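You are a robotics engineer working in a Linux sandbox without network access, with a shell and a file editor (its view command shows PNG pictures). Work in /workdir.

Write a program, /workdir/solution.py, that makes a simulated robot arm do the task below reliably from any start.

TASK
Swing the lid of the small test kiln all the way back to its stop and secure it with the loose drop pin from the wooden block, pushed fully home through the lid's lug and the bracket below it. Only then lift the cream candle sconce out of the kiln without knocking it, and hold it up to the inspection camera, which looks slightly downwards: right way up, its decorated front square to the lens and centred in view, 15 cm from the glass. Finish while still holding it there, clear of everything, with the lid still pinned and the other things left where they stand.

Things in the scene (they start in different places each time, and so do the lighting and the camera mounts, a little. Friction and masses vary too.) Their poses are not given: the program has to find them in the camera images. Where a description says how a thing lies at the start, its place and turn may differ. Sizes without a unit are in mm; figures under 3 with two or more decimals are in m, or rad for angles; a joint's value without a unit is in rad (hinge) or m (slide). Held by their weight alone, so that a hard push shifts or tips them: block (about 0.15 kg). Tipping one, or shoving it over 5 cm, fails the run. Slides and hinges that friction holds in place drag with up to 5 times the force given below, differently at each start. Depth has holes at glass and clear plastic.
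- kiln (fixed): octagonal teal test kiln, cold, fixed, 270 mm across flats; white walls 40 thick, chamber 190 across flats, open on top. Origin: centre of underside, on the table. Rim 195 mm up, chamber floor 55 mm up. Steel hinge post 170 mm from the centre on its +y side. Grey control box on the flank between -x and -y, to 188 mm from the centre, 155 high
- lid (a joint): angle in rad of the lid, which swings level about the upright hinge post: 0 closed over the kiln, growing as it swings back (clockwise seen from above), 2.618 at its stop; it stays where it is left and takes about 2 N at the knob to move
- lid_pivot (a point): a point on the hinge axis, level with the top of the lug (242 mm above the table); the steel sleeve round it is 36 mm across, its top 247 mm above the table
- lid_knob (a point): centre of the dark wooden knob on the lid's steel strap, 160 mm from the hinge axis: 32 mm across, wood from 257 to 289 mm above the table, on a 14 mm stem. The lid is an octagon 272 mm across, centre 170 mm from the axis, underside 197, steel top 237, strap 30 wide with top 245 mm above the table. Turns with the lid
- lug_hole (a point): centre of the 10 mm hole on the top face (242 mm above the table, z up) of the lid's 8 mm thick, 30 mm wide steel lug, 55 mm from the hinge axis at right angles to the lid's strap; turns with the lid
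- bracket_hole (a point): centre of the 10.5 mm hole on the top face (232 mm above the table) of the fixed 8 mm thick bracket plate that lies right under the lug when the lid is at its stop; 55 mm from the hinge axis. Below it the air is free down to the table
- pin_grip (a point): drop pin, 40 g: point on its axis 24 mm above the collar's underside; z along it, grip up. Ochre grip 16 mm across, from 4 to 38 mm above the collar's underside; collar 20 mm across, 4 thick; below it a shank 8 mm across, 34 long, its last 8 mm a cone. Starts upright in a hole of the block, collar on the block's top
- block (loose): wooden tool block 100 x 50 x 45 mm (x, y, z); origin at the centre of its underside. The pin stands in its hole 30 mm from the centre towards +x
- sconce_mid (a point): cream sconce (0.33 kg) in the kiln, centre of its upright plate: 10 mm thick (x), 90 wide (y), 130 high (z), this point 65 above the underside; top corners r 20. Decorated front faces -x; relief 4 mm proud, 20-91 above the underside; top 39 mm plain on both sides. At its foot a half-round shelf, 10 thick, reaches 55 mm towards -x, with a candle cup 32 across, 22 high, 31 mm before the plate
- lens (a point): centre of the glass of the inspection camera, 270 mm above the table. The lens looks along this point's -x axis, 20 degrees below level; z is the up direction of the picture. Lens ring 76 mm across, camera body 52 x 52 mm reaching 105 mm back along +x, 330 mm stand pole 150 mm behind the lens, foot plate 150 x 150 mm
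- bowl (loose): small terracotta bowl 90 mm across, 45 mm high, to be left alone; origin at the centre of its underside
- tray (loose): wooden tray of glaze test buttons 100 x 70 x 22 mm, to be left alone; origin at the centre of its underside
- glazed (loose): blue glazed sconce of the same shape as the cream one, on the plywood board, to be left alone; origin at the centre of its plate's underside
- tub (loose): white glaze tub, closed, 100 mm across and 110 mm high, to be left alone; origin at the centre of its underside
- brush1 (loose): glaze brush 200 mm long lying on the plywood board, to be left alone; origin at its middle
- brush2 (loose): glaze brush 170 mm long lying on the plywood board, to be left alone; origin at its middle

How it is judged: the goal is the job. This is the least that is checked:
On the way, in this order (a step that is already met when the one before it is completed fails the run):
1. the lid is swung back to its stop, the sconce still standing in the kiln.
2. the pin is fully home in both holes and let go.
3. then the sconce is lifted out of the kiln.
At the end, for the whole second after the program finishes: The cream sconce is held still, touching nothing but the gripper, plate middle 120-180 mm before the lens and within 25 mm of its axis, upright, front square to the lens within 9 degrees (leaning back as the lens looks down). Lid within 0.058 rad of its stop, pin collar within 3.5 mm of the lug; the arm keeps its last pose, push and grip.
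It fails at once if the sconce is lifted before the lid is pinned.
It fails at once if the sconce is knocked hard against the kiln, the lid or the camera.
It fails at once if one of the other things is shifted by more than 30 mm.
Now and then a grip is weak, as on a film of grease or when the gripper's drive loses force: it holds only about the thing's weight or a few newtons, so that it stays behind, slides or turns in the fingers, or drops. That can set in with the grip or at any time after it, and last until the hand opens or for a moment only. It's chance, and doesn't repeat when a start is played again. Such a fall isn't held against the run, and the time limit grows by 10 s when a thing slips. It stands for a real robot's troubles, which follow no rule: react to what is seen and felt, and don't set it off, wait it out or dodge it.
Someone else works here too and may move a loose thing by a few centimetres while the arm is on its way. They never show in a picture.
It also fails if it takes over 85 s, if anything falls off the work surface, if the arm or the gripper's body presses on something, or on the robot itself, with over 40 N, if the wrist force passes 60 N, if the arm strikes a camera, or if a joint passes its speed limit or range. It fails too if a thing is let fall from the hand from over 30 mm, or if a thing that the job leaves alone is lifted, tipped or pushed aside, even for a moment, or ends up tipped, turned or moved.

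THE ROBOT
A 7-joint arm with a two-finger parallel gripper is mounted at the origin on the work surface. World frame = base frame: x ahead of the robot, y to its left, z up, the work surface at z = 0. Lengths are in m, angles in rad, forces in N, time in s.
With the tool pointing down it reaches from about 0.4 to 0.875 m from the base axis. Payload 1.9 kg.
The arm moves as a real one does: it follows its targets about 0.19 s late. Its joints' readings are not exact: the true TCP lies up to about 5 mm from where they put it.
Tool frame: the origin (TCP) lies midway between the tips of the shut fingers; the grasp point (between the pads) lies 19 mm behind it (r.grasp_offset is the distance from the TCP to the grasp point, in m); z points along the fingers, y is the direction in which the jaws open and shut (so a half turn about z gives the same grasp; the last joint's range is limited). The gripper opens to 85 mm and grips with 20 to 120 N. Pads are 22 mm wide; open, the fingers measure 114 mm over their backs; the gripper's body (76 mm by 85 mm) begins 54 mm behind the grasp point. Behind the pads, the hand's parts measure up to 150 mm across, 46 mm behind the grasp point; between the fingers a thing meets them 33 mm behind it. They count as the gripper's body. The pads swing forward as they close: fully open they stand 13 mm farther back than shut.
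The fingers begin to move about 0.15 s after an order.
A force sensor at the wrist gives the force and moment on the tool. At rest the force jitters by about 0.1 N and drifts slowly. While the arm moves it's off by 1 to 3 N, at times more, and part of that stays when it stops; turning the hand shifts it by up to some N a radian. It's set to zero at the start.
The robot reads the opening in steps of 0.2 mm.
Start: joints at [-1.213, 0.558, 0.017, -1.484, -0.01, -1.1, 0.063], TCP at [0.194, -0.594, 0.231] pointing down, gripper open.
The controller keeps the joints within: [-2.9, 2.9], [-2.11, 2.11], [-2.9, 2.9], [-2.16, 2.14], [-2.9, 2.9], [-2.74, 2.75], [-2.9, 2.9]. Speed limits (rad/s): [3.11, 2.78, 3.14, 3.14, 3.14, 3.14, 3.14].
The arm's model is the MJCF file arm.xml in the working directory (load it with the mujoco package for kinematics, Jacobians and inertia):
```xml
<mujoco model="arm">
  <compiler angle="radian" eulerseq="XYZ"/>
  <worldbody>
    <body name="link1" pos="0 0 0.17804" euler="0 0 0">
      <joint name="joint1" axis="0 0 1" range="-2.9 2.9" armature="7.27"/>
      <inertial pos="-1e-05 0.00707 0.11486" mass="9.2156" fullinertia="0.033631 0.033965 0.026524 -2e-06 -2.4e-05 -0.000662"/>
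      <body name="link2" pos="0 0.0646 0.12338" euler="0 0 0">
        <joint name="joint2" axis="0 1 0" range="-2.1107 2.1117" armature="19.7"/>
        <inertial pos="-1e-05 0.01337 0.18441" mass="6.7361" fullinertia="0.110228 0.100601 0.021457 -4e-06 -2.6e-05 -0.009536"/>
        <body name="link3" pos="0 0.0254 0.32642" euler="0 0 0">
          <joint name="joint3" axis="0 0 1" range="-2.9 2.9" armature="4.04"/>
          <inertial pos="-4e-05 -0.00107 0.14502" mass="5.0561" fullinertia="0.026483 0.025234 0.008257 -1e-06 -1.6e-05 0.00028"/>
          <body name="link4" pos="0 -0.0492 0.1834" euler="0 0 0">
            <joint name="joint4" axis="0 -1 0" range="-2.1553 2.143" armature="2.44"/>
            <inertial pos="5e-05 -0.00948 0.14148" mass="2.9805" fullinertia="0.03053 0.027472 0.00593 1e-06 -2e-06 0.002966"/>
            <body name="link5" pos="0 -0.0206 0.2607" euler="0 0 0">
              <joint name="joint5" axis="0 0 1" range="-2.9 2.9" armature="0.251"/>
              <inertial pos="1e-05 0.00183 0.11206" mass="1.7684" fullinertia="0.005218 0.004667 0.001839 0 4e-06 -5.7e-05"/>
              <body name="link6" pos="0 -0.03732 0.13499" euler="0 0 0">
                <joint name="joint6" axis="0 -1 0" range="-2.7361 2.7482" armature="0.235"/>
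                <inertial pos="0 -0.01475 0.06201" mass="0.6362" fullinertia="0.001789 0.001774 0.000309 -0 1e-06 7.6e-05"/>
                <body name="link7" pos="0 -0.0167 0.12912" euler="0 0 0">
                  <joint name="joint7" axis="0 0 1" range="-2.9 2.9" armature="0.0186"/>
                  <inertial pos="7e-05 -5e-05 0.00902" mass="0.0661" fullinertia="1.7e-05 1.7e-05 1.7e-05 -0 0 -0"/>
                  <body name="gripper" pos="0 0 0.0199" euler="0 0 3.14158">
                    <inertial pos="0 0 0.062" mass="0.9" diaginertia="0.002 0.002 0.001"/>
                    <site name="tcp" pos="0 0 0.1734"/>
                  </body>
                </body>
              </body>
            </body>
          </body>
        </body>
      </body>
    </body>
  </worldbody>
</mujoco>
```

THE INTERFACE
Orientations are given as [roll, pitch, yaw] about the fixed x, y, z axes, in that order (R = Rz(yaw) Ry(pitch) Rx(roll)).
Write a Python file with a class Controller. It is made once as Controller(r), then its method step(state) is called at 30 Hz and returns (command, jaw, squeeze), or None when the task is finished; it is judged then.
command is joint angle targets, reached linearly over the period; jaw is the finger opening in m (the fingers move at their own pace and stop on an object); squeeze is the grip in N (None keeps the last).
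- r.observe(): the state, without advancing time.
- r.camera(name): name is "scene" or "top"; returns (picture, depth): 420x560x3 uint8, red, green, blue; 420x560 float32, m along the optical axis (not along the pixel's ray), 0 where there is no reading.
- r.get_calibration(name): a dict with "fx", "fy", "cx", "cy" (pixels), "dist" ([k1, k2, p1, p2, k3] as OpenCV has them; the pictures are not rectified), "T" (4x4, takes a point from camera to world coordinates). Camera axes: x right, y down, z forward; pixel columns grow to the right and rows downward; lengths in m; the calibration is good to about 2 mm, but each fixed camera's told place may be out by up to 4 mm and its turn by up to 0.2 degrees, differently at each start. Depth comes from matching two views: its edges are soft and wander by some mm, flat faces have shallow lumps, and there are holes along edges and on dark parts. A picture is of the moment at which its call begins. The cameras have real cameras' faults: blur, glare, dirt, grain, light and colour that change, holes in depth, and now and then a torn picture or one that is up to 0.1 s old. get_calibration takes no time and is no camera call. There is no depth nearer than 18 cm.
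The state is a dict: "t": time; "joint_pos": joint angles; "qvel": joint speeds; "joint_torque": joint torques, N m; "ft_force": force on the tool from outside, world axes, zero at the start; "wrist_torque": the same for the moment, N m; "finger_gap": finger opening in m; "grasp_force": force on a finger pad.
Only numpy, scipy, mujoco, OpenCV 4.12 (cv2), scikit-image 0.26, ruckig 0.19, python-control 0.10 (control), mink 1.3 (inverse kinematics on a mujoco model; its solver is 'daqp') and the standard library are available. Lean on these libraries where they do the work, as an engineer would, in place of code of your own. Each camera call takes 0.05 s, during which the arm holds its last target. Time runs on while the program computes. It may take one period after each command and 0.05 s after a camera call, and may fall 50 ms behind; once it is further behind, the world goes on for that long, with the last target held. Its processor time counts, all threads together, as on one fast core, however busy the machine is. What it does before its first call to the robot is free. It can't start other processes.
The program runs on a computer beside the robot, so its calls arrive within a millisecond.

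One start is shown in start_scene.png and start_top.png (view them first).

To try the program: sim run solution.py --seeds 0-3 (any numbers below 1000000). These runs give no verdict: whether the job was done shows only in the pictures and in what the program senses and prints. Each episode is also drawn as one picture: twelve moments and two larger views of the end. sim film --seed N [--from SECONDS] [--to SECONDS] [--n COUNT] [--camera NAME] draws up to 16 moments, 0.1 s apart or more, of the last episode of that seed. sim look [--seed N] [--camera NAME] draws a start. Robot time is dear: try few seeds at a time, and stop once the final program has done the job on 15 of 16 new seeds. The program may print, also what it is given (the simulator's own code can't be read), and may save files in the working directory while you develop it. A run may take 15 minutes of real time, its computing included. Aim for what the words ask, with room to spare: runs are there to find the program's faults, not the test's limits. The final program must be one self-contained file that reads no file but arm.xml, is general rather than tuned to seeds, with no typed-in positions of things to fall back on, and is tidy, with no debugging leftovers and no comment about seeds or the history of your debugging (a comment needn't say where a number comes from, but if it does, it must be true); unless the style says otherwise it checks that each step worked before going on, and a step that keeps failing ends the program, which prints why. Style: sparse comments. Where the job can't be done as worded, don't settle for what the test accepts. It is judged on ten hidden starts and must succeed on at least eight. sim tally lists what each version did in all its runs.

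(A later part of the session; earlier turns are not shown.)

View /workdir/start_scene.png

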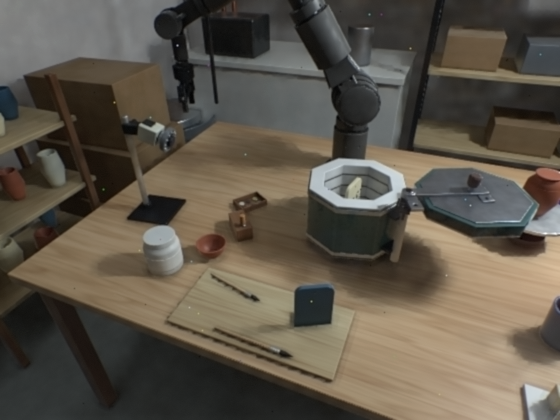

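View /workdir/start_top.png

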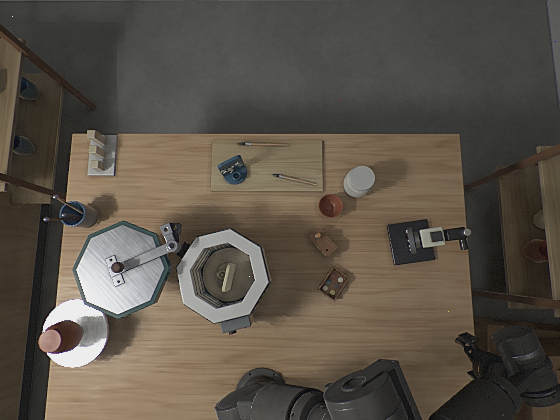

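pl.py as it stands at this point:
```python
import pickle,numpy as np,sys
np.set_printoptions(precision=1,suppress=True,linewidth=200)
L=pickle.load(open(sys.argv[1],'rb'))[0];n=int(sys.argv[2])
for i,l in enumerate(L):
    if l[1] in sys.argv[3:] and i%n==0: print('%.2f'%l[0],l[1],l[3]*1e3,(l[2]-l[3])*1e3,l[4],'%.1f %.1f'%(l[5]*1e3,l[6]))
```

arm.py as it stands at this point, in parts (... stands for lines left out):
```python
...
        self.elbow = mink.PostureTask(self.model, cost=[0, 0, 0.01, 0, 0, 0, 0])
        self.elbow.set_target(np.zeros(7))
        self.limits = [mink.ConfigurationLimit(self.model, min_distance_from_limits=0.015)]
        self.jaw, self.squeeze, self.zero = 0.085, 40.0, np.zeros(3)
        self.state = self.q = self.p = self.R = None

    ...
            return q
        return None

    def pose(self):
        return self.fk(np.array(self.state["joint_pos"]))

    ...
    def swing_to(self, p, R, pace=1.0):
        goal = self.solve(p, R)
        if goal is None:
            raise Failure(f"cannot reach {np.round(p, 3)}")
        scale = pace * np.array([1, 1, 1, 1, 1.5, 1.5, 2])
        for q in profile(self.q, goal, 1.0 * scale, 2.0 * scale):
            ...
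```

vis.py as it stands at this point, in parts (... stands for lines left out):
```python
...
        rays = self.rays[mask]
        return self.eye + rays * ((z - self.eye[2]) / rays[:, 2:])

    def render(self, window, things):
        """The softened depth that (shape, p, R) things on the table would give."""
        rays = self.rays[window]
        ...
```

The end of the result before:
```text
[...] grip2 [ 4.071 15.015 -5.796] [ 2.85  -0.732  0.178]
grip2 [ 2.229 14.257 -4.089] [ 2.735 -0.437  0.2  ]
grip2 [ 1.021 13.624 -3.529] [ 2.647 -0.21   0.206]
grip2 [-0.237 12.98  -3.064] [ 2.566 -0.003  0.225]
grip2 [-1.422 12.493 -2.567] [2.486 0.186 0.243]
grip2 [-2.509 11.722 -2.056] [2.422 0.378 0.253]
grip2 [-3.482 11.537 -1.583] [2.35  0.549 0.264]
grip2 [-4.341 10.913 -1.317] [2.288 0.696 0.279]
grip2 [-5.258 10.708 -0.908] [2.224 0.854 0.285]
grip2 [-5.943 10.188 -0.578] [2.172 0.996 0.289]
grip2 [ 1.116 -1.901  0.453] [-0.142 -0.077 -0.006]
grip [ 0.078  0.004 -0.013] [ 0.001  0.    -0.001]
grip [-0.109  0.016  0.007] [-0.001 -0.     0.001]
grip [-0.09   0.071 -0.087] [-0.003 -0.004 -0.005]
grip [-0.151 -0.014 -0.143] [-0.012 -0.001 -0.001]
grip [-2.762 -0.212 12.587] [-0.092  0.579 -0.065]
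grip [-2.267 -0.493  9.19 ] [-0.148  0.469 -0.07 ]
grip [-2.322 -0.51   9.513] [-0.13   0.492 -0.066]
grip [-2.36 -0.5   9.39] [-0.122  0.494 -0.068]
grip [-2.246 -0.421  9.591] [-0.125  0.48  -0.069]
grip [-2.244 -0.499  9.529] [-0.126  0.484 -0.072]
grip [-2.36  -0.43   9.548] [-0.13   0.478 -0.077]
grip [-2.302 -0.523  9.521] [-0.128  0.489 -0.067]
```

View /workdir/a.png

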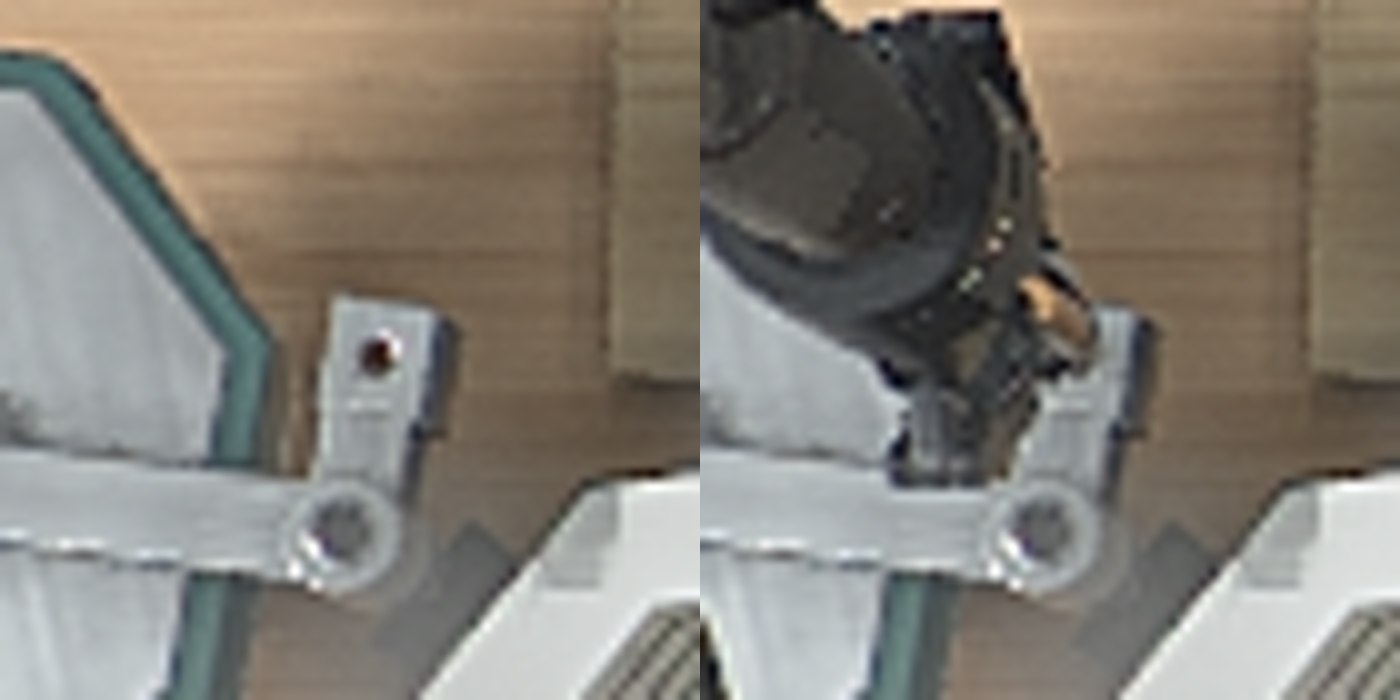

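```bash
cd /workdir; python - <<'E'
s=open('arm.py').read()
i=s.index("    def pose(self):")
s=s[:i]+'''    def clearance(self, q, obstacles):
        """Least distance from the hand and wrist to the columns under the obstacle points."""
        p, R = self.fk(q)
        balls = [(p + R @ (0, y, -back), r) for back, y, r in
                 ((0.008, 0.03, 0.012), (0.035, 0.04, 0.02), (0.07, 0.045, 0.025)) for y in (y, -y)]
        balls += [(p - back * R[:, 2], 0.046) for back in np.arange(0.11, 0.3, 0.03)]
        wrist = self.config.data.body("link6")
        balls += [(wrist.xpos + y * wrist.xmat.reshape(3, 3)[:, 1], 0.05) for y in (-0.03, 0.02, 0.07)]
        least = np.inf
        for centre, r in balls:
            d = centre - obstacles
            least = min(least, np.sqrt(d[:, 0] ** 2 + d[:, 1] ** 2 + np.maximum(d[:, 2], 0) ** 2).min() - r)
        return least

    def pose(self):
        return self.fk(np.array(self.state["joint_pos"]))

    def force(self):
        return np.array(self.state["ft_force"]) - self.zero[:3]

    def moment(self):
        return np.array(self.state["wrist_torque"]) - self.zero[3:]

    def gap(self):
        return self.state["finger_gap"]

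    def set_joints(self, q):
        self.q = q
        self.p, self.R = self.fk(q)

    def set_pose(self, p, R=None):
        self.p, self.R = np.array(p), self.R if R is None else R
        step = self.ik(self.p, self.R, self.q, 3) - self.q
        self.q = self.q + step / max(1.0, np.abs(step).max() / (2.2 * DT))

    def wait(self, seconds):
        for _ in range(round(seconds / DT)):
            yield

    def settle(self):
        for i in range(20):
            yield
            if i > 3 and np.abs(self.state["qvel"]).max() < 0.012:
                return

    def tare(self):
        yield from self.settle()
        readings = []
        for _ in range(5):
            yield
            readings.append(np.r_[self.state["ft_force"], self.state["wrist_torque"]])
        self.zero = np.mean(readings, 0)

    def swing_to(self, p, R, pace=1.0):
        goal = self.solve(p, R)
        if goal is None:
            raise Failure(f"cannot reach {np.round(p, 3)}")
        scale = pace * np.array([1, 1, 1, 1, 1.5, 1.5, 1.8])
        for q in profile(self.q, goal, scale, 2.2 * scale):
            self.set_joints(q)
            yield

    def follow(self, path, length, speed, stop=None):
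        """Tracks path(s), s from 0 to 1; if stop() comes true, halts there and returns False."""
        for (s,) in profile([0.0], [length], speed, 0.8):
            if stop and stop():
                self.set_pose(self.pose()[0])
                return False
            self.set_pose(*path(s / length))
            yield
        return True

    def move(self, p, R=None, speed=0.25, stop=None):
        p0, R0 = self.p, self.R
        turn = Rotation.from_matrix((R0 if R is None else R) @ R0.T).as_rotvec()
        length = max(np.linalg.norm(p - p0), 0.15 * np.linalg.norm(turn), 1e-4)
        return (yield from self.follow(
            lambda s: (p0 + (p - p0) * s, Rotation.from_rotvec(turn * s).as_matrix() @ R0), length, speed, stop))

    def rise(self, z, speed=0.25):
        yield from self.move(at(self.p, max(z, self.p[2])), speed=speed)

    def touch(self, direction, distance, limit, speed=0.012):
        """Feels along a direction; returns the TCP's place at the contact, or None."""
        free = yield from self.move(self.p + direction * distance, speed=speed,
                                    stop=lambda: -self.force() @ direction > limit)
        return None if free else self.pose()[0]

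    def descend(self, p, speed=0.035):
        """A slow approach that backs off and returns False on meeting something."""
        start = self.p
        if (yield from self.move(p, speed=speed, stop=lambda: np.linalg.norm(self.force()) > 7)):
            yield from self.settle()
            return True
        yield from self.move(start)
        return False

    def close(self, squeeze):
        self.jaw, self.squeeze = 0.0, squeeze
        gaps = []
        while len(gaps) < 14 or (np.ptp(gaps[-5:]) > 0.0005 and len(gaps) < 50):
            yield
            gaps.append(self.gap())

    def open(self, gap):
        self.jaw = gap
        for _ in range(30):
            yield
            if abs(self.gap() - gap) < 0.002:
                return


'''
s=s.replace("0.085, 40.0, np.zeros(3)","0.085, 40.0, np.zeros(6)")
open('arm.py','w').write(s)

s=open('vis.py').read()
s=s.replace('''    def render(self''','''    def solid_points(self):
        """The points that are not smeared across a depth edge."""
        depth = np.nan_to_num(self.depth, nan=9.0)
        step = cv2.morphologyEx(depth, cv2.MORPH_GRADIENT, np.ones((3, 3), np.uint8))
        return self.points()[(step < 0.05) & (depth < 9.0)]

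    def watch(self, region):
        """Returns a test of how many pixels now in region(points) have since been vacated."""
        before, mask = self.depth, region(self.points())

        def vacated():
            behind = self.look().depth > before + 0.015
            return (ndimage.binary_opening(behind, np.ones((3, 3))) & mask).sum()

        return vacated

    def render(self''')
s+='''def find_held_sconce(camera, p, R):
    """The pose of the sconce, which may have slid or turned between the pads from p, R."""
    pivot = np.array([0, 0, 0.047])

    def pose(x):
        turned = R @ rot("x", x[3])
        return p + R @ (x[:3] + pivot) - turned @ pivot, turned

    window = camera.window(p, 0.12)
    seen, empty = camera.depth[window], camera.render(window, [])

    def support(x):
        depth = camera.render(window, [(SCONCE, *pose(x))])
        error = (seen - depth)[(empty - depth > 0.1) & np.isfinite(seen)]
        return (np.abs(error) < 0.015).sum() - (error > 0.03).sum()

    start = max((np.array([0, 0, slide, turn]) for slide in (0, -0.012, -0.024)
                 for turn in np.arange(-0.6, 0.61, 0.15)), key=support)
    x = camera.fit(lambda x: [(SCONCE, *pose(x))], start, (0.002, 0.002, 0.002, 0.03), p, 0.12, rounds=12)[0]
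    print('held', start, x.round(4), support(x))
    return pose(x) if support(x) > 100 else None


'''
open('vis.py','w').write(s)
E
cat > task.py <<'E'
# ---------------------------------------------------------------- the job

TRAVEL_Z = 0.39
SENSOR_BACK = 0.193
PIN_HOLD = 0.030        # grasp point above the collar's underside
SCONCE_HOLD = 0.049     # grasp point above the plate's middle


class Controller:
    def __init__(self, r):
        self.arm = Arm()
        self.pad = r.grasp_offset
        self.top, self.side = Camera(r, "top"), Camera(r, "scene")
        self.arm.start(r.observe())
        self.offset = np.zeros(3)   # where the arm feels things, less where the top camera sees them
        self.job = self.run()

    def step(self, state):
        self.arm.state = state
        try:
            next(self.job)
        except StopIteration:
            return None
        except Failure as reason:
            print(f"Stopped at {state['t']:.1f} s: {reason}")
            return None
        return self.arm.q, self.arm.jaw, self.arm.squeeze

    def run(self):
        self.top.look(5)
        self.kiln, self.lens = find_kiln(self.top), find_inspector(self.top)
        points = self.top.solid_points()
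        self.tall = points[(points[:, 2] > 0.12) & (points[:, 2] < 0.35)]
        yield from self.swing_lid()
        yield from self.pin_lid()
        yield from self.show_sconce()
        print("Done: the lid is pinned and the sconce is held before the lens.")

    def reachable(self, p, yaw, tilt=0.0):
        """Of the two like ways to hold the hand, the one nearer to the present joints."""
        options = [(R, self.arm.solve(p, R)) for R in (tool_down(yaw, tilt), tool_down(yaw, tilt) @ rot("z", np.pi))]
        options = [(abs(q[6]) + 0.3 * abs(q[6] - self.arm.q[6]), R) for R, q in options if q is not None]
        if not options:
            raise Failure(f"cannot reach {np.round(p, 3)}")
        return min(options, key=lambda o: o[0])[1]

    def stand_aside(self):
        """Takes the arm out of the cameras' view of the kiln and the block, and looks."""
        arm = self.arm
        yield from arm.rise(TRAVEL_Z)
        bearing = np.arctan2(self.kiln[1], self.kiln[0]) + 0.6
        turn = rot("z", bearing - arm.q[0])
        yaw = np.arctan2(*(turn @ arm.R)[1::-1, 0])
        yield from arm.swing_to(0.55 * heading(bearing) + TRAVEL_Z * UP, tool_down(yaw))
        yield from arm.settle()
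        self.top.look(5)
        self.side.look()

    def watch(self, region):
        tests = [camera.watch(region) for camera in (self.top, self.side)]
        def moved():
            n = [vacated() for vacated in tests]
            print('vacated', n)
            return max(n) > 12
        return moved

    # ---- lid

    def swing_lid(self):
        """Pushes the knob round with one pad, then feels where it has come to rest."""
        arm, hinge, cage = self.arm, hinge_of(self.kiln), 0.062
        play = cage / 2 - 0.016

        def knob(angle):
            return hinge + KNOB_R * heading(strap_yaw(self.kiln, angle)) + 0.252 * UP

        radial = heading(strap_yaw(self.kiln, LID_STOP))
        onward = np.cross(radial, UP)
        for _ in range(3):
            start = self.kiln[3]
            arm.jaw = cage
            yield from arm.rise(TRAVEL_Z)
            R = self.reachable(knob(start), strap_yaw(self.kiln, start))
            yield from arm.swing_to(at(knob(start), TRAVEL_Z), R)
            yield from arm.move(at(knob(start), 0.295))
            yield from arm.tare()
            if (yield from arm.descend(knob(start))):
                def path(s):
                    angle = start + s * sweep
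                    ahead = np.cross(heading(strap_yaw(self.kiln, angle)), UP)
                    lead = play * min(1.0, s * sweep * KNOB_R / 0.02)
                    return knob(angle) + lead * ahead, rot("z", start - angle) @ R

                sweep = max(LID_STOP - 0.06 - start, 0.001)
                yield from arm.follow(path, sweep * KNOB_R, 0.05, lambda: np.linalg.norm(arm.force()) > 24)
                felt = yield from arm.touch(onward, 0.04, 15)
                if felt is not None:
                    along = (felt - knob(LID_STOP)) @ onward - (arm.gap() / 2 - 0.016)
                    if abs(along) < 0.014:
                        break
            yield from self.stand_aside()
            self.kiln[3] = find_kiln(self.top)[3]
        else:
            raise Failure("the lid does not reach its stop")
        centre = knob(LID_STOP) + along * onward
        yield from arm.move(centre)
        yield from arm.move(centre, rot("z", np.copysign(np.pi / 2, arm.q[6])) @ arm.R, speed=0.3)
        yield from arm.tare()
        felt = yield from arm.touch(radial, 0.032, 4, speed=0.016)
        if felt is None:
            raise Failure("cannot feel the lid's knob")
        across = (felt - centre) @ radial - (arm.gap() / 2 - 0.016)
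        self.offset = along * onward + across * radial
        print('offset', along, across, self.offset)
        yield from arm.move(centre + across * radial)
        yield from arm.rise(TRAVEL_Z)

    def hole(self):
        return hinge_of(self.kiln) + LUG_R * heading(strap_yaw(self.kiln, LID_STOP) - np.pi / 2) + LUG_TOP * UP

    # ---- pin

    def pin_lid(self):
        yield from self.arm.settle()
        self.top.look(5)
        self.side.look()
        for _ in range(5):
            if (yield from self.fetch_pin()) and (yield from self.insert_pin()):
                yield from self.stand_aside()
                if self.pinned():
                    return
            else:
                yield from self.arm.open(0.05)
                yield from self.stand_aside()
        raise Failure("could not pin the lid")

    def pinned(self):
        angle = fit_kiln(self.top, np.r_[self.kiln[:3], LID_STOP])[3]
        head = np.sort(np.nan_to_num(self.top.heights()[self.top.window(self.hole() + 0.038 * UP, 0.012)]), None)[-4:].mean()
        print('pinned?', angle, head)
        return abs(angle - LID_STOP) < 0.05 and 0.265 < head < 0.288

    def obstacles(self, near):
        points = self.top.solid_points()
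        points = np.vstack([points[(points[:, 2] > 0.014) & (points[:, 2] < 0.12)], self.tall])
        return np.vstack([points[np.linalg.norm((points - near)[:, :2], axis=1) < 0.3][::3], [0, 0, 0]])

    def choose_grasp(self, point, options, obstacles):
        """The (cost, R) option that is in reach and leaves the hand the most room."""
        best, best_score = None, -np.inf
        for cost, R in sorted(options, key=lambda o: o[0]):
            if 0.03 - cost <= best_score:
                break
            q = self.arm.solve(point + self.pad * R[:, 2], R)
            if q is not None:
                room = self.arm.clearance(q, obstacles)
                if room > 0.002 and min(room, 0.03) - cost > best_score:
                    best, best_score, rr = R, min(room, 0.03) - cost, room
        if best is None:
            raise Failure("no room for the hand to grasp the pin")
        print('grasp', best[:, 2].round(2), best[:, 0].round(2), rr)
        return best

    def fetch_pin(self):
        arm = self.arm
        found = find_block(self.top)
        if found is None or not found[1]:
            raise Failure("cannot see the pin")
        block = found[0]

        def on_block(points):
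            local = (points - at(block, 0)) @ rot("z", block[2])
            return (np.abs(local[..., :2]) < (0.06, 0.035)).all(-1) & (np.abs(local[..., 2] - 0.05) < 0.035)

        moved = self.watch(on_block)
        point = pin_of(block) + PIN_HOLD * UP
        obstacles = self.obstacles(point)
        # Jaws along the block, where a nudge slides it sooner than it tips it.
        options = [(0.03 * tilt + 0.003 * abs(np.cos(turn)) + 0.001 * abs(wrap(block[2] + turn - np.arctan2(point[1], point[0]) - np.pi)),
                    tool_down(block[2] + turn, tilt) @ rot("z", flip))
                   for tilt in (0, 0.2, 0.4) for turn in np.arange(12) * np.pi / 6 for flip in ((0, np.pi) if tilt else (0,))]
        R = self.choose_grasp(point, options, obstacles[~on_block(obstacles)])
        goal = point + self.offset + self.pad * R[:, 2]
        back = -R[:, 2] / -R[2, 2]
        arm.jaw = 0.05
        yield from arm.swing_to(goal + back * (TRAVEL_Z - goal[2]), R)
        yield from arm.move(goal + 0.045 * back)
        yield from arm.tare()
        if moved() or not (yield from arm.descend(goal)) or moved():
            print("The block has moved.")
            yield from arm.move(goal + back * (TRAVEL_Z - goal[2]))
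            return False
        yield from arm.close(40)
        grasped = 0.012 < arm.gap() < 0.0175
        if grasped:
            self.pin_in_hand = R.T @ (at(arm.pose()[0] - self.pad * R[:, 2], BLOCK_TOP) - arm.pose()[0])
            yield from arm.move(goal + 0.012 * UP, speed=0.025)
            yield from arm.move(goal + 0.05 * UP, speed=0.08)
        else:
            yield from arm.open(0.05)
        yield from arm.move(arm.p + back * (0.36 - arm.p[2]))
        return grasped and self.holding(0.016)

    def holding(self, width):
        return self.arm.gap() > 0.6 * width

    def insert_pin(self):
        arm, hole = self.arm, self.hole() + self.offset
        R = arm.R
        tip = R @ self.pin_in_hand - 0.034 * UP
        yield from arm.swing_to(hole - tip + 0.06 * UP, R)
        yield from arm.move(hole - tip + 0.02 * UP)
        along = np.cross(R[:, 1], UP)
        aside = np.cross(UP, along)
        tried, aim = [], hole
        for _ in range(14):
            yield from arm.tare()
            if not self.holding(0.016):
                print("The pin has slipped out of the fingers.")
                return False
            force, moment = yield from self.press(hole[2] - tip[2] - 0.034)
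            here = arm.pose()[0]
            height = (here + tip - hole)[2] + 0.034
            print('press', arm.state['t'], ((here + tip - hole) * 1e3).round(1), force.round(1))
            if height < 0.008:
                break
            # The wrist moment tells where along the pads the tip is.
            lever = SENSOR_BACK * R[:, 2] + tip
            shift = np.cross(lever, force) - moment
            print('shift', (shift @ aside) / force[2] * 1e3, -(shift @ along) / force[2] * 1e3)
            if not tried:
                aim = hole - along * np.clip((shift @ aside) / force[2], -0.012, 0.012)
            tried.append(here + tip)
            spots = [aim + 0.0012 * (i * along + j * aside) for i in range(-9, 10) for j in range(-9, 10)]
            spots = [s for s in spots if min(np.hypot(*(s - t)[:2]) for t in tried) > 0.0042]
            spot = min(spots, key=lambda s: np.linalg.norm(s - aim))
            if len(tried) == 1 and np.hypot(*(aim - tried[0])[:2]) > 0.002:
                spot = aim
            yield from arm.move(here + 0.005 * UP)
            yield from arm.move(at(spot - tip, here[2] + 0.005))
        else:
            raise Failure("cannot find the lug's hole with the pin")
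        arm.set_pose(here)
        yield from arm.open(0.04)
        yield from arm.move(arm.p - 0.045 * R[:, 2], speed=0.1)
        return True

    def press(self, home):
        """Lowers the pin, yielding sideways, until it stalls; returns the force and moment there."""
        arm, heights, loads = self.arm, [], []
        while len(heights) < 300:
            force = arm.force()
            sideways = at(force, 0)
            size = np.linalg.norm(sideways)
            velocity = sideways / max(size, 1e-9) * np.clip(size - 1.0, 0, 8) * 0.001
            velocity[2] = -0.015 * np.clip(1 - force[2] / 11, -0.5, 1)
            arm.set_pose(arm.p + velocity * DT)
            yield
            heights.append(arm.pose()[0][2])
            loads.append(np.r_[arm.force(), arm.moment()])
            stalled = len(heights) > 10 and heights[-10] - heights[-1] < 0.0005 and min(w[2] for w in loads[-10:]) > 6
            if stalled or heights[-1] < home - 0.015:
                break
        return np.split(np.mean(loads[-8:], 0), 2)

    # ---- sconce

    def show_pose(self):
        R = rot("z", self.lens[2]) @ rot("y", -LENS_DIP)
        return at(self.lens, LENS_Z) - SHOW_RANGE * R[:, 0], R @ rot("z", np.pi)

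    def show_sconce(self):
        arm = self.arm
        for _ in range(4):
            if (yield from self.fetch_sconce()) and (yield from self.present()):
                return
            yield from arm.open(0.05)
            yield from self.stand_aside()
        raise Failure("could not hold the sconce up to the camera")

    def hand_for(self, p, R):
        """The tool pose that puts the held sconce at p, R."""
        return p + R @ self.hand[0], R @ self.hand[1]

    def fetch_sconce(self):
        arm = self.arm
        found = find_sconce(self.top, self.kiln)
        if found is None:
            raise Failure("cannot see the sconce standing")
        p, R = upright(found, KILN_FLOOR + SCONCE_H / 2)

        def on_plate(points):
            return (np.abs((points - p) @ R) < (0.014, 0.052, 0.07)).all(-1) & (points[..., 2] > 0.09)

        moved = self.watch(on_plate)
        options = []
        for lean in (0, 0.2, -0.2):
            for flip in (0, np.pi):
                grip = tool_down(np.pi / 2, lean) @ rot("z", flip)
                self.hand = SCONCE_HOLD * UP + self.pad * grip[:, 2], grip
                qs = [arm.solve(*self.hand_for(*pose)) for pose in ((p + self.offset, R), self.show_pose())]
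                if all(q is not None for q in qs):
                    options.append((abs(qs[0][6] - qs[1][6]) + 0.3 * abs(qs[0][6] - arm.q[6]), self.hand))
            if options:
                break
        else:
            raise Failure("the sconce is out of reach")
        self.hand = min(options, key=lambda o: o[0])[1]
        goal, turned = self.hand_for(p + self.offset, R)
        arm.jaw = 0.05
        yield from arm.swing_to(at(goal, TRAVEL_Z), turned)
        yield from arm.move(goal + 0.05 * UP)
        yield from arm.tare()
        if moved() or not (yield from arm.descend(goal)) or moved():
            print("The sconce has moved.")
            return False
        yield from arm.close(60)
        if not 0.006 < arm.gap() < 0.016:
            return False
        yield from arm.move(goal + 0.015 * UP, speed=0.04)
        yield from arm.move(goal + 0.18 * UP, speed=0.18)
        return self.holding(0.010)

    def present(self):
        arm = self.arm
        p, R = self.show_pose()
        level = rot("z", self.lens[2] + np.pi)
        above, turned = self.hand_for(p + self.offset, level)
        yield from arm.swing_to(at(above, arm.p[2]), turned, pace=0.7)
        yield from arm.move(*self.hand_for(p + self.offset, R), speed=0.12)
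        yield from arm.settle()
        if not self.holding(0.010):
            return False
        seen = find_held_sconce(self.side.look(), p, R)
        return True
E
cat > dbg.py <<'E'


import pickle as _pk, os as _os, time as _time
_C = Controller
class Controller(_C):
    def __init__(s, r):
        s.log=[]; s.pics=[]; s.r=r
        super().__init__(r)
        for c in (s.top,s.side):
            def look(frames=3,c=c,f=c.look):
                f(frames); s.pics.append((s.arm.state['t'],c.name,c.depth.astype('f2'))); return c
            c.look=look
    def step(s, st):
        out=super().step(st); a=s.arm; g=s.job; names=[]
        while g is not None and hasattr(g,'gi_code'): names.append(g.gi_code.co_name); g=g.gi_yieldfrom
        s.log.append((st['t'],'/'.join(names[1:]),a.p.copy(),a.pose()[0],a.force(),a.gap(),st['grasp_force'],a.moment()))
        if out is None:
            cams={c.name:{k:v for k,v in vars(c).items() if k not in('robot','look')} for c in (s.top,s.side)}
            fn='/workdir/logs/%d.pkl'%(_time.time()*10%1e7)
            _pk.dump((s.log,s.pics,cams,{k:getattr(s,k,None) for k in('kiln','lens','offset','hand')},[s.r.camera(n)[0] for n in('top','scene')]),open(fn,'wb')); print(fn)
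        return out
E
cat > mk.sh <<'E'
cat head.py vis.py arm.py task.py > solution.py; cat solution.py dbg.py $1 > dev.py
E
cat > pl.py <<'E'
import pickle,numpy as np,sys
np.set_printoptions(precision=1,suppress=True,linewidth=200)
L=pickle.load(open(sys.argv[1],'rb'))[0]
if len(sys.argv)==2:
    import itertools
    for k,g in itertools.groupby(L,lambda l:l[1]):
        g=list(g);print('%.1f'%g[0][0],k,'Fmax %.1f'%max(np.linalg.norm(l[4]) for l in g),g[-1][3]*1e3,g[-1][4],'gap %.1f gf %.1f'%(g[-1][5]*1e3,g[-1][6]))
else:
  for i,l in enumerate(L):
    if float(sys.argv[2])<l[0]<float(sys.argv[3]) and i%int(sys.argv[4])==0: print('%.2f'%l[0],l[1][-22:],l[3]*1e3,(l[2]-l[3])*1e3,l[4],'%.1f %.1f'%(l[5]*1e3,l[6]),l[7]*1e3)
E
mkdir -p logs; sh mk.sh; time sim run dev.py --seeds 0-1
```

```text
seed 0: ran (38.87 s, 0.68 s of it while the program computed)
  peaks (forces smoothed over 0.04 s; joint_speed as a share of its limit): {'wrist_N': 30.76, 'joint_speed': 0.61}
  printed:
    offset -0.0002800871396927973 0.0019627369532847425 [-2.17128691e-05  1.98250188e-03  0.00000000e+00]
    grasp [ 0.  0. -1.] [-0.03  1.    0.  ] 0.050591164906158836
    vacated [np.int64(0), np.int64(0)]
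    vacated [np.int64(0), np.int64(0)]
    press 33.3167 [  0.2   2.3 -34.2] [-5.5 -1.2 24.8]
    pinned? 2.6300973364036473 0.2812911813861414
    Stopped at 36.8 s: the sconce is out of reach
    /workdir/logs/2143604.pkl
seed 1: ran (49.24 s, 0.68 s of it while the program computed)
  peaks (forces smoothed over 0.04 s; joint_speed as a share of its limit): {'wrist_N': 23.32, 'joint_speed': 0.61}
  printed:
    offset 0.006788702664872772 -0.00014877444748087783 [ 0.00674782  0.00075863 -0.        ]
    grasp [ 0. -0. -1.] [0.19 0.98 0.  ] 0.05987190539245782
    vacated [np.int64(0), np.int64(0)]
    vacated [np.int64(0), np.int64(0)]
    press 33.15 [  0.4   1.8 -33.6] [-3.5 -1.8 17.6]
    pinned? 2.623226965377036 0.2819322277577134
    vacated [np.int64(0), np.int64(0)]
    vacated [np.int64(0), np.int64(0)]
    held [0.00000000e+00 0.00000000e+00 0.00000000e+00 1.11022302e-16] [ 0.0032 -0.0039  0.0061 -0.0445] 519
    Done: the lid is pinned and the sconce is held before the lens.
    /workdir/logs/2143728.pkl
seed 0 drawn, picture: /workdir/pics/film_15_0.png
seed 1 drawn, picture: /workdir/pics/film_15_1.png
2 run

real	0m59.065s
user	0m0.023s
sys	0m0.008s
```

View /workdir/pics/film_15_1.png

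```bash
cd /workdir; python pl.py logs/2143728.pkl; python pl.py logs/2143604.pkl 29 34 3; cat > t.py <<'E'
exec(open('solution.py').read())
a=Arm()
for yaw in np.arange(0,6.3,.5):
  R=tool_down(yaw);print(yaw,a.solve(np.array([.528,.078,.15]),R))
for ly in (-1.388,-1.6,-1.88):
  R=rot('z',ly)@rot('y',-LENS_DIP);p=at([.55,-.424],.27)-.15*R[:,0];R=R@rot('z',np.pi)
  for f in (0,np.pi):
    g=tool_down(np.pi/2)@rot('z',f);print(a.solve(p+.03*R[:,2],R@g))
E
python t.py
```

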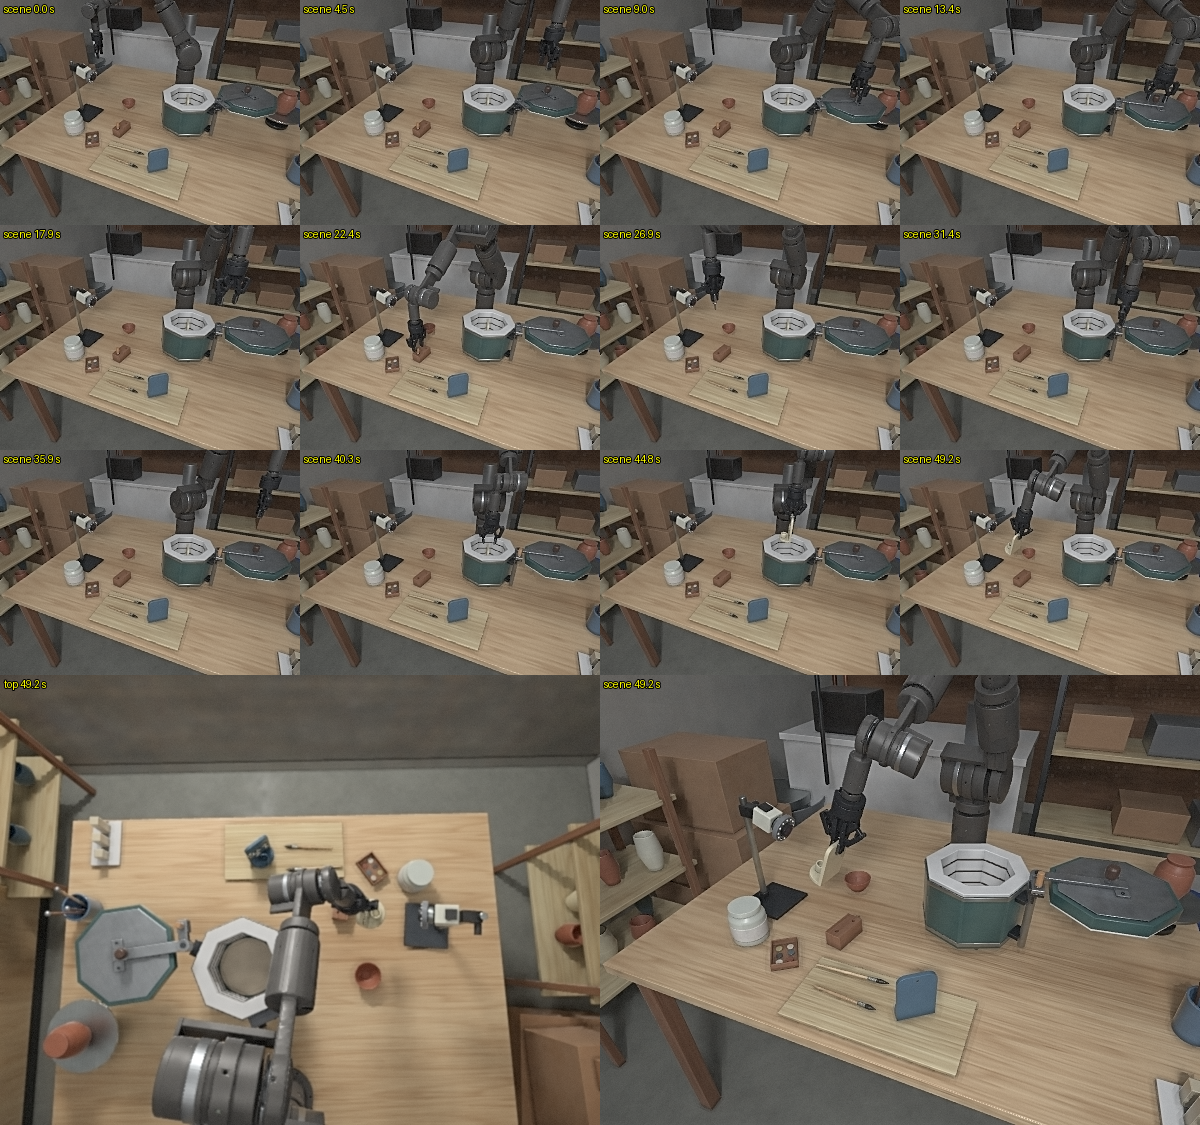

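```text
0.3 swing_lid/rise/move/follow Fmax 2.8 [ 193.  -594.4  380.2] [-0.1  0.3  0.8] gap 61.9 gf 0.0
2.1 swing_lid/swing_to Fmax 6.1 [393.6 385.9 394.9] [-2.1  2.   0.1] gap 61.9 gf 0.0
4.8 swing_lid/move/follow Fmax 3.8 [381.4 392.9 309.5] [-1.2  1.7  0. ] gap 61.9 gf 0.0
5.6 swing_lid/tare/settle Fmax 3.6 [380.9 393.5 296.5] [-2.1  2.   0. ] gap 61.9 gf 0.0
5.9 swing_lid/tare Fmax 3.1 [380.7 393.7 295.7] [-2.2  2.2  0.1] gap 61.9 gf 0.0
6.0 swing_lid/descend/move/follow Fmax 0.9 [380.7 393.6 256. ] [ 0.2 -0.1 -0. ] gap 61.9 gf 0.0
7.5 swing_lid/descend/settle Fmax 0.5 [380.6 393.5 252.3] [-0.   0.1 -0.2] gap 61.9 gf 0.0
7.7 swing_lid/follow Fmax 7.8 [458.1 430.5 250.2] [-5.9  3.8  0.1] gap 61.9 gf 2.3
9.4 swing_lid/touch/move/follow Fmax 16.0 [482.1 433.7 250. ] [-15.1   2.9   4.4] gap 61.9 gf 7.5
11.3 swing_lid/move/follow Fmax 22.4 [467.8 429.7 251.8] [2.4 0.4 0.3] gap 61.9 gf 0.0
13.1 swing_lid/tare/settle Fmax 3.2 [467.5 429.4 251.6] [ 2.7 -0.2  0. ] gap 61.9 gf 0.0
13.5 swing_lid/tare Fmax 3.1 [467.6 429.2 252. ] [ 3.1  0.  -0.1] gap 61.9 gf 0.0
13.7 swing_lid/touch/move/follow Fmax 3.8 [465.4 444.1 251.9] [ 0.4 -3.8 -0.3] gap 61.9 gf 2.0
14.9 swing_lid/move/follow Fmax 10.6 [466.3 441.9 251.4] [-0.2  1.1 -0.4] gap 61.9 gf 0.0
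15.3 swing_lid/rise/move/follow Fmax 2.7 [466.9 428.  376.4] [-0.1  0.4  0.1] gap 61.9 gf 0.0
16.3 pin_lid/settle Fmax 0.9 [467.1 429.3 389.2] [-0.2  0.  -0. ] gap 61.9 gf 0.0
16.7 pin_lid/fetch_pin/swing_to Fmax 3.8 [ 658.5 -191.   393.9] [-2.  -0.8  1.2] gap 49.9 gf 0.0
18.9 pin_lid/fetch_pin/move/follow Fmax 3.5 [ 657.3 -208.1  114.5] [-1.3  0.6 -1.5] gap 49.9 gf 0.0
20.5 pin_lid/fetch_pin/tare/settle Fmax 2.2 [ 656.2 -207.8  102.9] [-1.7  0.4  0.3] gap 49.9 gf 0.0
20.8 pin_lid/fetch_pin/tare Fmax 1.9 [ 656.  -207.7  102.6] [-1.7  0.4  0.1] gap 49.9 gf 0.0
21.0 pin_lid/fetch_pin/descend/move/follow Fmax 1.2 [ 654.8 -209.3   60.1] [ 0.2 -0.2  0. ] gap 49.9 gf 0.0
22.8 pin_lid/fetch_pin/descend/settle Fmax 0.6 [ 654.6 -209.3   56.6] [ 0.3  0.5 -0.1] gap 49.9 gf 0.0
22.9 pin_lid/fetch_pin/close Fmax 3.7 [ 655.  -209.4   56.4] [0.  0.6 2.4] gap 14.5 gf 39.8
23.8 pin_lid/fetch_pin/move/follow Fmax 3.1 [ 655.7 -207.8  350.5] [ 0.6  0.1 -0.2] gap 14.5 gf 39.5
26.6 pin_lid/insert_pin/swing_to Fmax 3.0 [554.  268.3 352.8] [-1.2  1.1 -0.4] gap 14.5 gf 39.5
27.9 pin_lid/insert_pin/move/follow Fmax 1.2 [543.7 277.5 319. ] [ 1.2 -0.2  0.1] gap 14.5 gf 39.5
28.6 pin_lid/insert_pin/tare/settle Fmax 1.1 [543.3 278.5 308. ] [ 0.4  0.4 -0.4] gap 14.5 gf 39.5
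28.8 pin_lid/insert_pin/tare Fmax 0.8 [543.3 278.6 307.7] [ 0.2  0.4 -0.6] gap 14.5 gf 39.5
29.0 pin_lid/insert_pin/press Fmax 18.2 [543.8 279.9 253.9] [-3.6 -1.8 17.6] gap 14.5 gf 41.2
33.1 pin_lid/insert_pin/open Fmax 18.2 [543.7 279.9 253.2] [ 0.  -0.   0.7] gap 35.4 gf 0.0
33.5 pin_lid/insert_pin/move/follow Fmax 1.1 [543.7 279.3 288.8] [-0.2 -0.2  0.7] gap 40.0 gf 0.0
34.2 pin_lid/stand_aside/rise/move/follow Fmax 1.9 [544.4 279.7 380.7] [-0.3 -0.5  1.8] gap 40.0 gf 0.0
35.0 pin_lid/stand_aside/swing_to Fmax 3.8 [372.5 413.6 395.3] [-2.1  0.2  1.6] gap 40.0 gf 0.0
36.0 pin_lid/stand_aside/settle Fmax 2.2 [358.1 418.2 390.6] [-0.5 -0.3  0.6] gap 40.0 gf 0.0
36.4 show_sconce/fetch_sconce/swing_to Fmax 4.3 [418.  125.8 391.9] [ 0.3 -1.3  1.2] gap 49.9 gf 0.0
38.2 show_sconce/fetch_sconce/move/follow Fmax 3.6 [416.5 111.4 213.7] [ 0.6  0.5 -0.2] gap 49.9 gf 0.0
39.4 show_sconce/fetch_sconce/tare/settle Fmax 1.9 [416.9 111.1 201.7] [ 1.5 -0.6  0.8] gap 49.9 gf 0.0
39.7 show_sconce/fetch_sconce/tare Fmax 1.7 [416.9 110.9 201.1] [ 1.4 -0.4  0.8] gap 49.9 gf 0.0
39.8 show_sconce/fetch_sconce/descend/move/follow Fmax 1.0 [416.8 110.2 154.4] [-0.2  0.2 -0.2] gap 49.9 gf 0.0
41.7 show_sconce/fetch_sconce/descend/settle Fmax 0.6 [416.7 110.1 150.5] [ 0.1 -0.1 -0.1] gap 49.9 gf 0.0
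42.0 show_sconce/fetch_sconce/close Fmax 19.9 [416.9 110.2 150.5] [ 0.  -1.1 11.7] gap 9.2 gf 59.6
42.8 show_sconce/fetch_sconce/move/follow Fmax 12.1 [416.7 110.1 318.5] [-0.1  0.1 -2.2] gap 9.2 gf 58.3
44.6 show_sconce/present/swing_to Fmax 5.6 [ 577.4 -231.1  330.8] [-0.  -2.4 -4.6] gap 9.2 gf 58.3
46.2 show_sconce/present/move/follow Fmax 5.3 [ 580.8 -237.8  258.6] [ 0.3  0.  -4.8] gap 9.2 gf 58.4
47.2 show_sconce/present/settle Fmax 4.0 [ 579.7 -235.8  248.3] [ 0.3 -0.7 -3.6] gap 9.2 gf 58.4
47.6  Fmax 3.7 [ 579.6 -235.7  248.2] [ 0.3 -0.6 -3.6] gap 9.2 gf 58.4
29.02 in_lid/insert_pin/tare [681.1 224.2 307.5] [-0.  -0.3 -0. ] [-0.2  0.2 -0. ] 14.5 39.2 [5.8 5.4 1.7]
29.12 n_lid/insert_pin/press [681.1 224.2 307.4] [-0.  -0.3 -1.4] [ 0.1 -0.1 -0. ] 14.5 39.2 [-1.2  0.6 -3. ]
29.22 n_lid/insert_pin/press [681.1 224.2 307.1] [-0.1 -0.3 -2.6] [ 0.1 -0.4 -0.1] 14.5 39.2 [ 1.3  6.3 -8.5]
29.32 n_lid/insert_pin/press [681.  224.2 306.2] [-0.  -0.3 -3.3] [-0.2 -0.3  0.2] 14.5 39.2 [-2.6  1.3  6.8]
29.42 n_lid/insert_pin/press [681.  224.1 305.2] [ 0.  -0.3 -3.7] [-0.  -0.3  0.3] 14.5 39.2 [ 0.9 -1.3  4.2]
29.52 n_lid/insert_pin/press [681.  224.2 303.7] [ 0.  -0.3 -3.7] [-0.3  0.5 -0.2] 14.5 39.2 [-10.1  -7.1  -7. ]
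29.62 n_lid/insert_pin/press [681.  224.1 301.7] [ 0.1 -0.3 -3.2] [-0.5  0.5 -0.6] 14.5 39.2 [ 3.7 -4.4  1.9]
29.72 n_lid/insert_pin/press [681.  224.1 300.1] [ 0.  -0.3 -3.1] [ 0.1 -0.1 -0.5] 14.5 39.2 [-0.5 -6.9 -3.3]
29.82 n_lid/insert_pin/press [681.  224.1 298.6] [ 0.  -0.3 -3.1] [ 0.   0.5 -0. ] 14.5 39.2 [ 3.6 -4.3 -1.6]
29.92 n_lid/insert_pin/press [681.  224.2 297.2] [ 0.  -0.3 -3.2] [ 0.1  0.3 -0.3] 14.5 39.2 [-2.3  2.8 -5.2]
30.02 n_lid/insert_pin/press [681.  224.1 295.7] [ 0.  -0.3 -3.2] [ 0.  -0.1 -0.2] 14.5 39.2 [-0.2 -0.9 -0.9]
30.12 n_lid/insert_pin/press [681.  224.2 294.2] [ 0.  -0.3 -3.1] [-0.1 -0.3  0.4] 14.5 39.2 [-6.7 -3.4  3.3]
30.22 n_lid/insert_pin/press [681.  224.2 292.7] [ 0.  -0.3 -3.1] [ 0.  -0.2  0. ] 14.5 39.2 [ 0.5  0.4 -4.9]
30.32 n_lid/insert_pin/press [681.  224.2 291.2] [ 0.  -0.3 -3.1] [ 0.1 -0.2  0. ] 14.5 39.2 [-3.5 -2.8  6.3]
30.42 n_lid/insert_pin/press [681.  224.2 289.7] [ 0.  -0.3 -3.1] [ 0.4 -0.3 -0.1] 14.5 39.2 [  1.1 -11.6   1.9]
30.52 n_lid/insert_pin/press [681.  224.2 288.2] [ 0.  -0.3 -3.1] [ 0.1 -0.3  0.1] 14.5 39.2 [-7.3  0.9  3.5]
30.62 n_lid/insert_pin/press [681.  224.2 286.7] [ 0.  -0.3 -3.2] [-0.1 -0.2 -0.1] 14.5 39.2 [ 20.5 -13.3   6.8]
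30.72 n_lid/insert_pin/press [681.1 224.2 285.3] [-0.  -0.4 -3.2] [-0.3  0.8  0.2] 14.5 39.2 [153.1 -29.1   4.2]
30.82 n_lid/insert_pin/press [681.1 224.3 283.9] [-0.1 -0.4 -3.1] [0.2 1.3 1.1] 14.5 39.3 [359.9 -28.9  -3. ]
30.92 n_lid/insert_pin/press [681.2 224.3 282.5] [-0.2 -0.3 -3. ] [0.2 2.3 1.7] 14.5 39.3 [601.4 -26.5   4.8]
31.02 n_lid/insert_pin/press [681.2 224.4 281.2] [-0.2 -0.2 -2.9] [-0.   3.7  2.5] 14.5 39.4 [877.6 -17.8  -1.1]
31.12 n_lid/insert_pin/press [681.3 224.5 279.9] [-0.3  0.1 -2.7] [-0.1  4.7  3.2] 14.5 39.5 [1156.9   12.1  -14.8]
31.22 n_lid/insert_pin/press [681.1 224.9 278.5] [-0.1  0.1 -2.6] [0.9 4.8 1.5] 14.5 39.3 [1127.3 -151.     3.4]
31.32 n_lid/insert_pin/press [681.2 224.9 277.2] [-0.   0.5 -2.6] [0.8 5.3 1.3] 14.5 39.4 [1248.8 -105.6   -7. ]
31.42 n_lid/insert_pin/press [681.2 225.1 275.9] [-0.   0.7 -2.6] [0.4 4.6 1.4] 14.5 39.3 [1141.4  -74.4   -6.2]
31.52 n_lid/insert_pin/press [681.1 225.6 274.5] [ 0.1  0.5 -2.6] [0.4 3.  1.2] 14.5 39.3 [ 725.3 -151.3   -3.1]
31.62 n_lid/insert_pin/press [681.  225.9 273.1] [ 0.2  0.3 -2.6] [0.4 1.9 0.7] 14.5 39.2 [ 468.1 -123.4   -7.3]
31.72 n_lid/insert_pin/press [680.9 226.2 271.8] [ 0.3  0.1 -2.7] [0.3 1.4 0.3] 14.5 39.2 [270.2 -98.6  -2.9]
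31.82 n_lid/insert_pin/press [680.9 226.3 270.4] [ 0.3 -0.1 -2.8] [0.6 0.5 0.3] 14.5 39.2 [113.1 -46.3   4. ]
31.92 n_lid/insert_pin/press [680.9 226.4 269. ] [ 0.3 -0.2 -2.8] [-0.  -0.1 -0.1] 14.5 39.2 [  9.1 -18.5   5.7]
32.02 n_lid/insert_pin/press [681.1 226.1 267.7] [ 0.1  0.1 -3. ] [0.2 1.2 0.5] 14.5 39.2 [275.2 -42.5   0.7]
32.12 n_lid/insert_pin/press [681.2 226.2 266.3] [ 0.1  0.1 -3.1] [0.1 0.9 0.3] 14.5 39.2 [180.1 -36.    1. ]
32.22 n_lid/insert_pin/press [681.2 226.2 264.8] [ 0.1  0.1 -3.1] [0.1 0.5 0.1] 14.5 39.2 [157.2 -23.6   0.1]
32.32 n_lid/insert_pin/press [681.2 226.2 263.4] [ 0.1  0.1 -3.1] [ 0.3  0.2 -0.3] 14.5 39.2 [134.4 -20.    2.7]
32.42 n_lid/insert_pin/press [681.2 226.2 261.9] [ 0.1  0.1 -3.1] [-0.1  0.5  0.3] 14.5 39.2 [121.2 -25.7   4.1]
32.52 n_lid/insert_pin/press [681.2 226.2 260.4] [ 0.1  0.1 -3.1] [ 0.   0.4 -0. ] 14.5 39.2 [ 99.4 -18.9  -2.2]
32.62 n_lid/insert_pin/press [681.2 226.2 259. ] [ 0.1  0.1 -3.1] [0.1 0.  0.2] 14.5 39.2 [ 75.5 -16.9   4.6]
32.72 n_lid/insert_pin/press [681.2 226.2 257.5] [ 0.1  0.1 -3.1] [0.3 0.2 0.5] 14.5 39.2 [ 71.7 -10.9  -1.8]
32.82 n_lid/insert_pin/press [681.2 226.2 256. ] [ 0.1  0.1 -3. ] [ 0.  -0.1  0.4] 14.5 39.2 [49.9 -2.3 -4.9]
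32.92 n_lid/insert_pin/press [681.2 226.2 254.6] [ 0.1  0.1 -3.1] [-0.  0.  0.] 14.5 39.2 [31.4  3.   3.9]
33.02 n_lid/insert_pin/press [681.2 226.1 253.4] [ 0.   0.1 -3. ] [-1.8 -0.6 10.1] 14.5 40.1 [-80.9 294.3  -3. ]
33.12 n_lid/insert_pin/press [681.3 226.1 253.3] [-0.3  0.  -2.3] [-4.8 -1.1 20.7] 14.5 41.3 [-274.1  928.2  -22.3]
33.22 n_lid/insert_pin/press [681.3 226.1 253.3] [-0.8 -0.1 -1.4] [-6.  -1.2 26.6] 14.5 41.9 [-325.5 1175.7  -31.6]
33.32 in_lid/insert_pin/open [681.3 226.1 253.2] [0. 0. 0.] [-5.8 -1.2 29.6] 14.5 42.1 [-303.4 1113.2  -39. ]
33.42 in_lid/insert_pin/open [681.3 226.1 253.2] [0. 0. 0.] [-5.3 -0.9 30.9] 14.5 42.2 [-266.  1018.3  -40.2]
33.52 in_lid/insert_pin/open [681.1 226.2 252.4] [ 0.2 -0.1  0.8] [-0.4  0.2 -1.6] 20.5 0.0 [15.8 23.  -2.3]
33.62 in_lid/insert_pin/open [681.1 226.2 252.6] [ 0.1 -0.   0.7] [ 0.1 -0.1  1.1] 35.4 0.0 [ -6.1 -13.7  -0.4]
33.72 insert_pin/move/follow [681.1 226.2 252.5] [ 0.2 -0.   1.8] [0.1 0.1 0.1] 40.0 0.0 [ 3.2 -5.9  4.9]
33.82 insert_pin/move/follow [681.1 226.1 252.5] [ 0.2 -0.   8.4] [ 0.3 -0.2  0.5] 40.0 0.0 [-8.7  8.9 -9. ]
33.92 insert_pin/move/follow [680.4 225.9 252.5] [ 0.9  0.2 18.2] [ 0.7 -0.   1.1] 40.0 0.0 [ 13.7 -25.7   0.5]
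0.0 [ 2.10074182e-01  5.07437990e-01  1.84175104e-07 -1.83028278e+00
 -1.24485633e-07 -8.03871885e-01  2.10087083e-01]
0.5 [ 2.10074182e-01  5.07437990e-01  1.84175104e-07 -1.83028278e+00
 -1.24485633e-07 -8.03871885e-01 -2.89912917e-01]
1.0 [ 2.10074182e-01  5.07437990e-01  1.84175105e-07 -1.83028278e+00
 -1.24485633e-07 -8.03871885e-01 -7.89912917e-01]
1.5 [ 2.10074182e-01  5.07437990e-01  1.84175105e-07 -1.83028278e+00
 -1.24485633e-07 -8.03871885e-01 -1.28991292e+00]
2.0 [ 2.10074182e-01  5.07437990e-01  1.84175104e-07 -1.83028278e+00
 -1.24485632e-07 -8.03871885e-01 -1.78991292e+00]
2.5 [ 2.10074182e-01  5.07437990e-01  1.84175105e-07 -1.83028278e+00
 -1.24485633e-07 -8.03871885e-01 -2.28991292e+00]
3.0 [ 2.10074187e-01  5.07437991e-01  1.77864257e-07 -1.83028278e+00
 -1.20219415e-07 -8.03871885e-01 -2.78991292e+00]
3.5 None
4.0 [ 2.10074182e-01  5.07437990e-01  1.84175105e-07 -1.83028278e+00
 -1.24485633e-07 -8.03871885e-01  2.49327239e+00]
4.5 [ 2.10074182e-01  5.07437990e-01  1.84175105e-07 -1.83028278e+00
 -1.24485633e-07 -8.03871885e-01  1.99327239e+00]
5.0 [ 2.10074182e-01  5.07437990e-01  1.84175104e-07 -1.83028278e+00
 -1.24485632e-07 -8.03871885e-01  1.49327239e+00]
5.5 [ 2.10074182e-01  5.07437990e-01  1.84175105e-07 -1.83028278e+00
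 -1.24485633e-07 -8.03871885e-01  9.93272390e-01]
6.0 [ 2.10074182e-01  5.07437990e-01  1.84175104e-07 -1.83028278e+00
 -1.24485633e-07 -8.03871885e-01  4.93272390e-01]
None
[-2.66328839e-01  4.02002284e-01 -1.45027132e-09 -1.81719485e+00
 -4.37158007e-01 -8.15022287e-01 -1.63744997e-01]
None
[-2.33751252e-01  4.88092412e-01  3.56100705e-07 -1.67318946e+00
 -4.24016212e-01 -9.50967177e-01  3.91777044e-02]
None
[-2.25245524e-01  6.14540086e-01 -1.39002335e-06 -1.44554234e+00
 -3.84231365e-01 -1.14138491e+00  2.56102478e-01]
```

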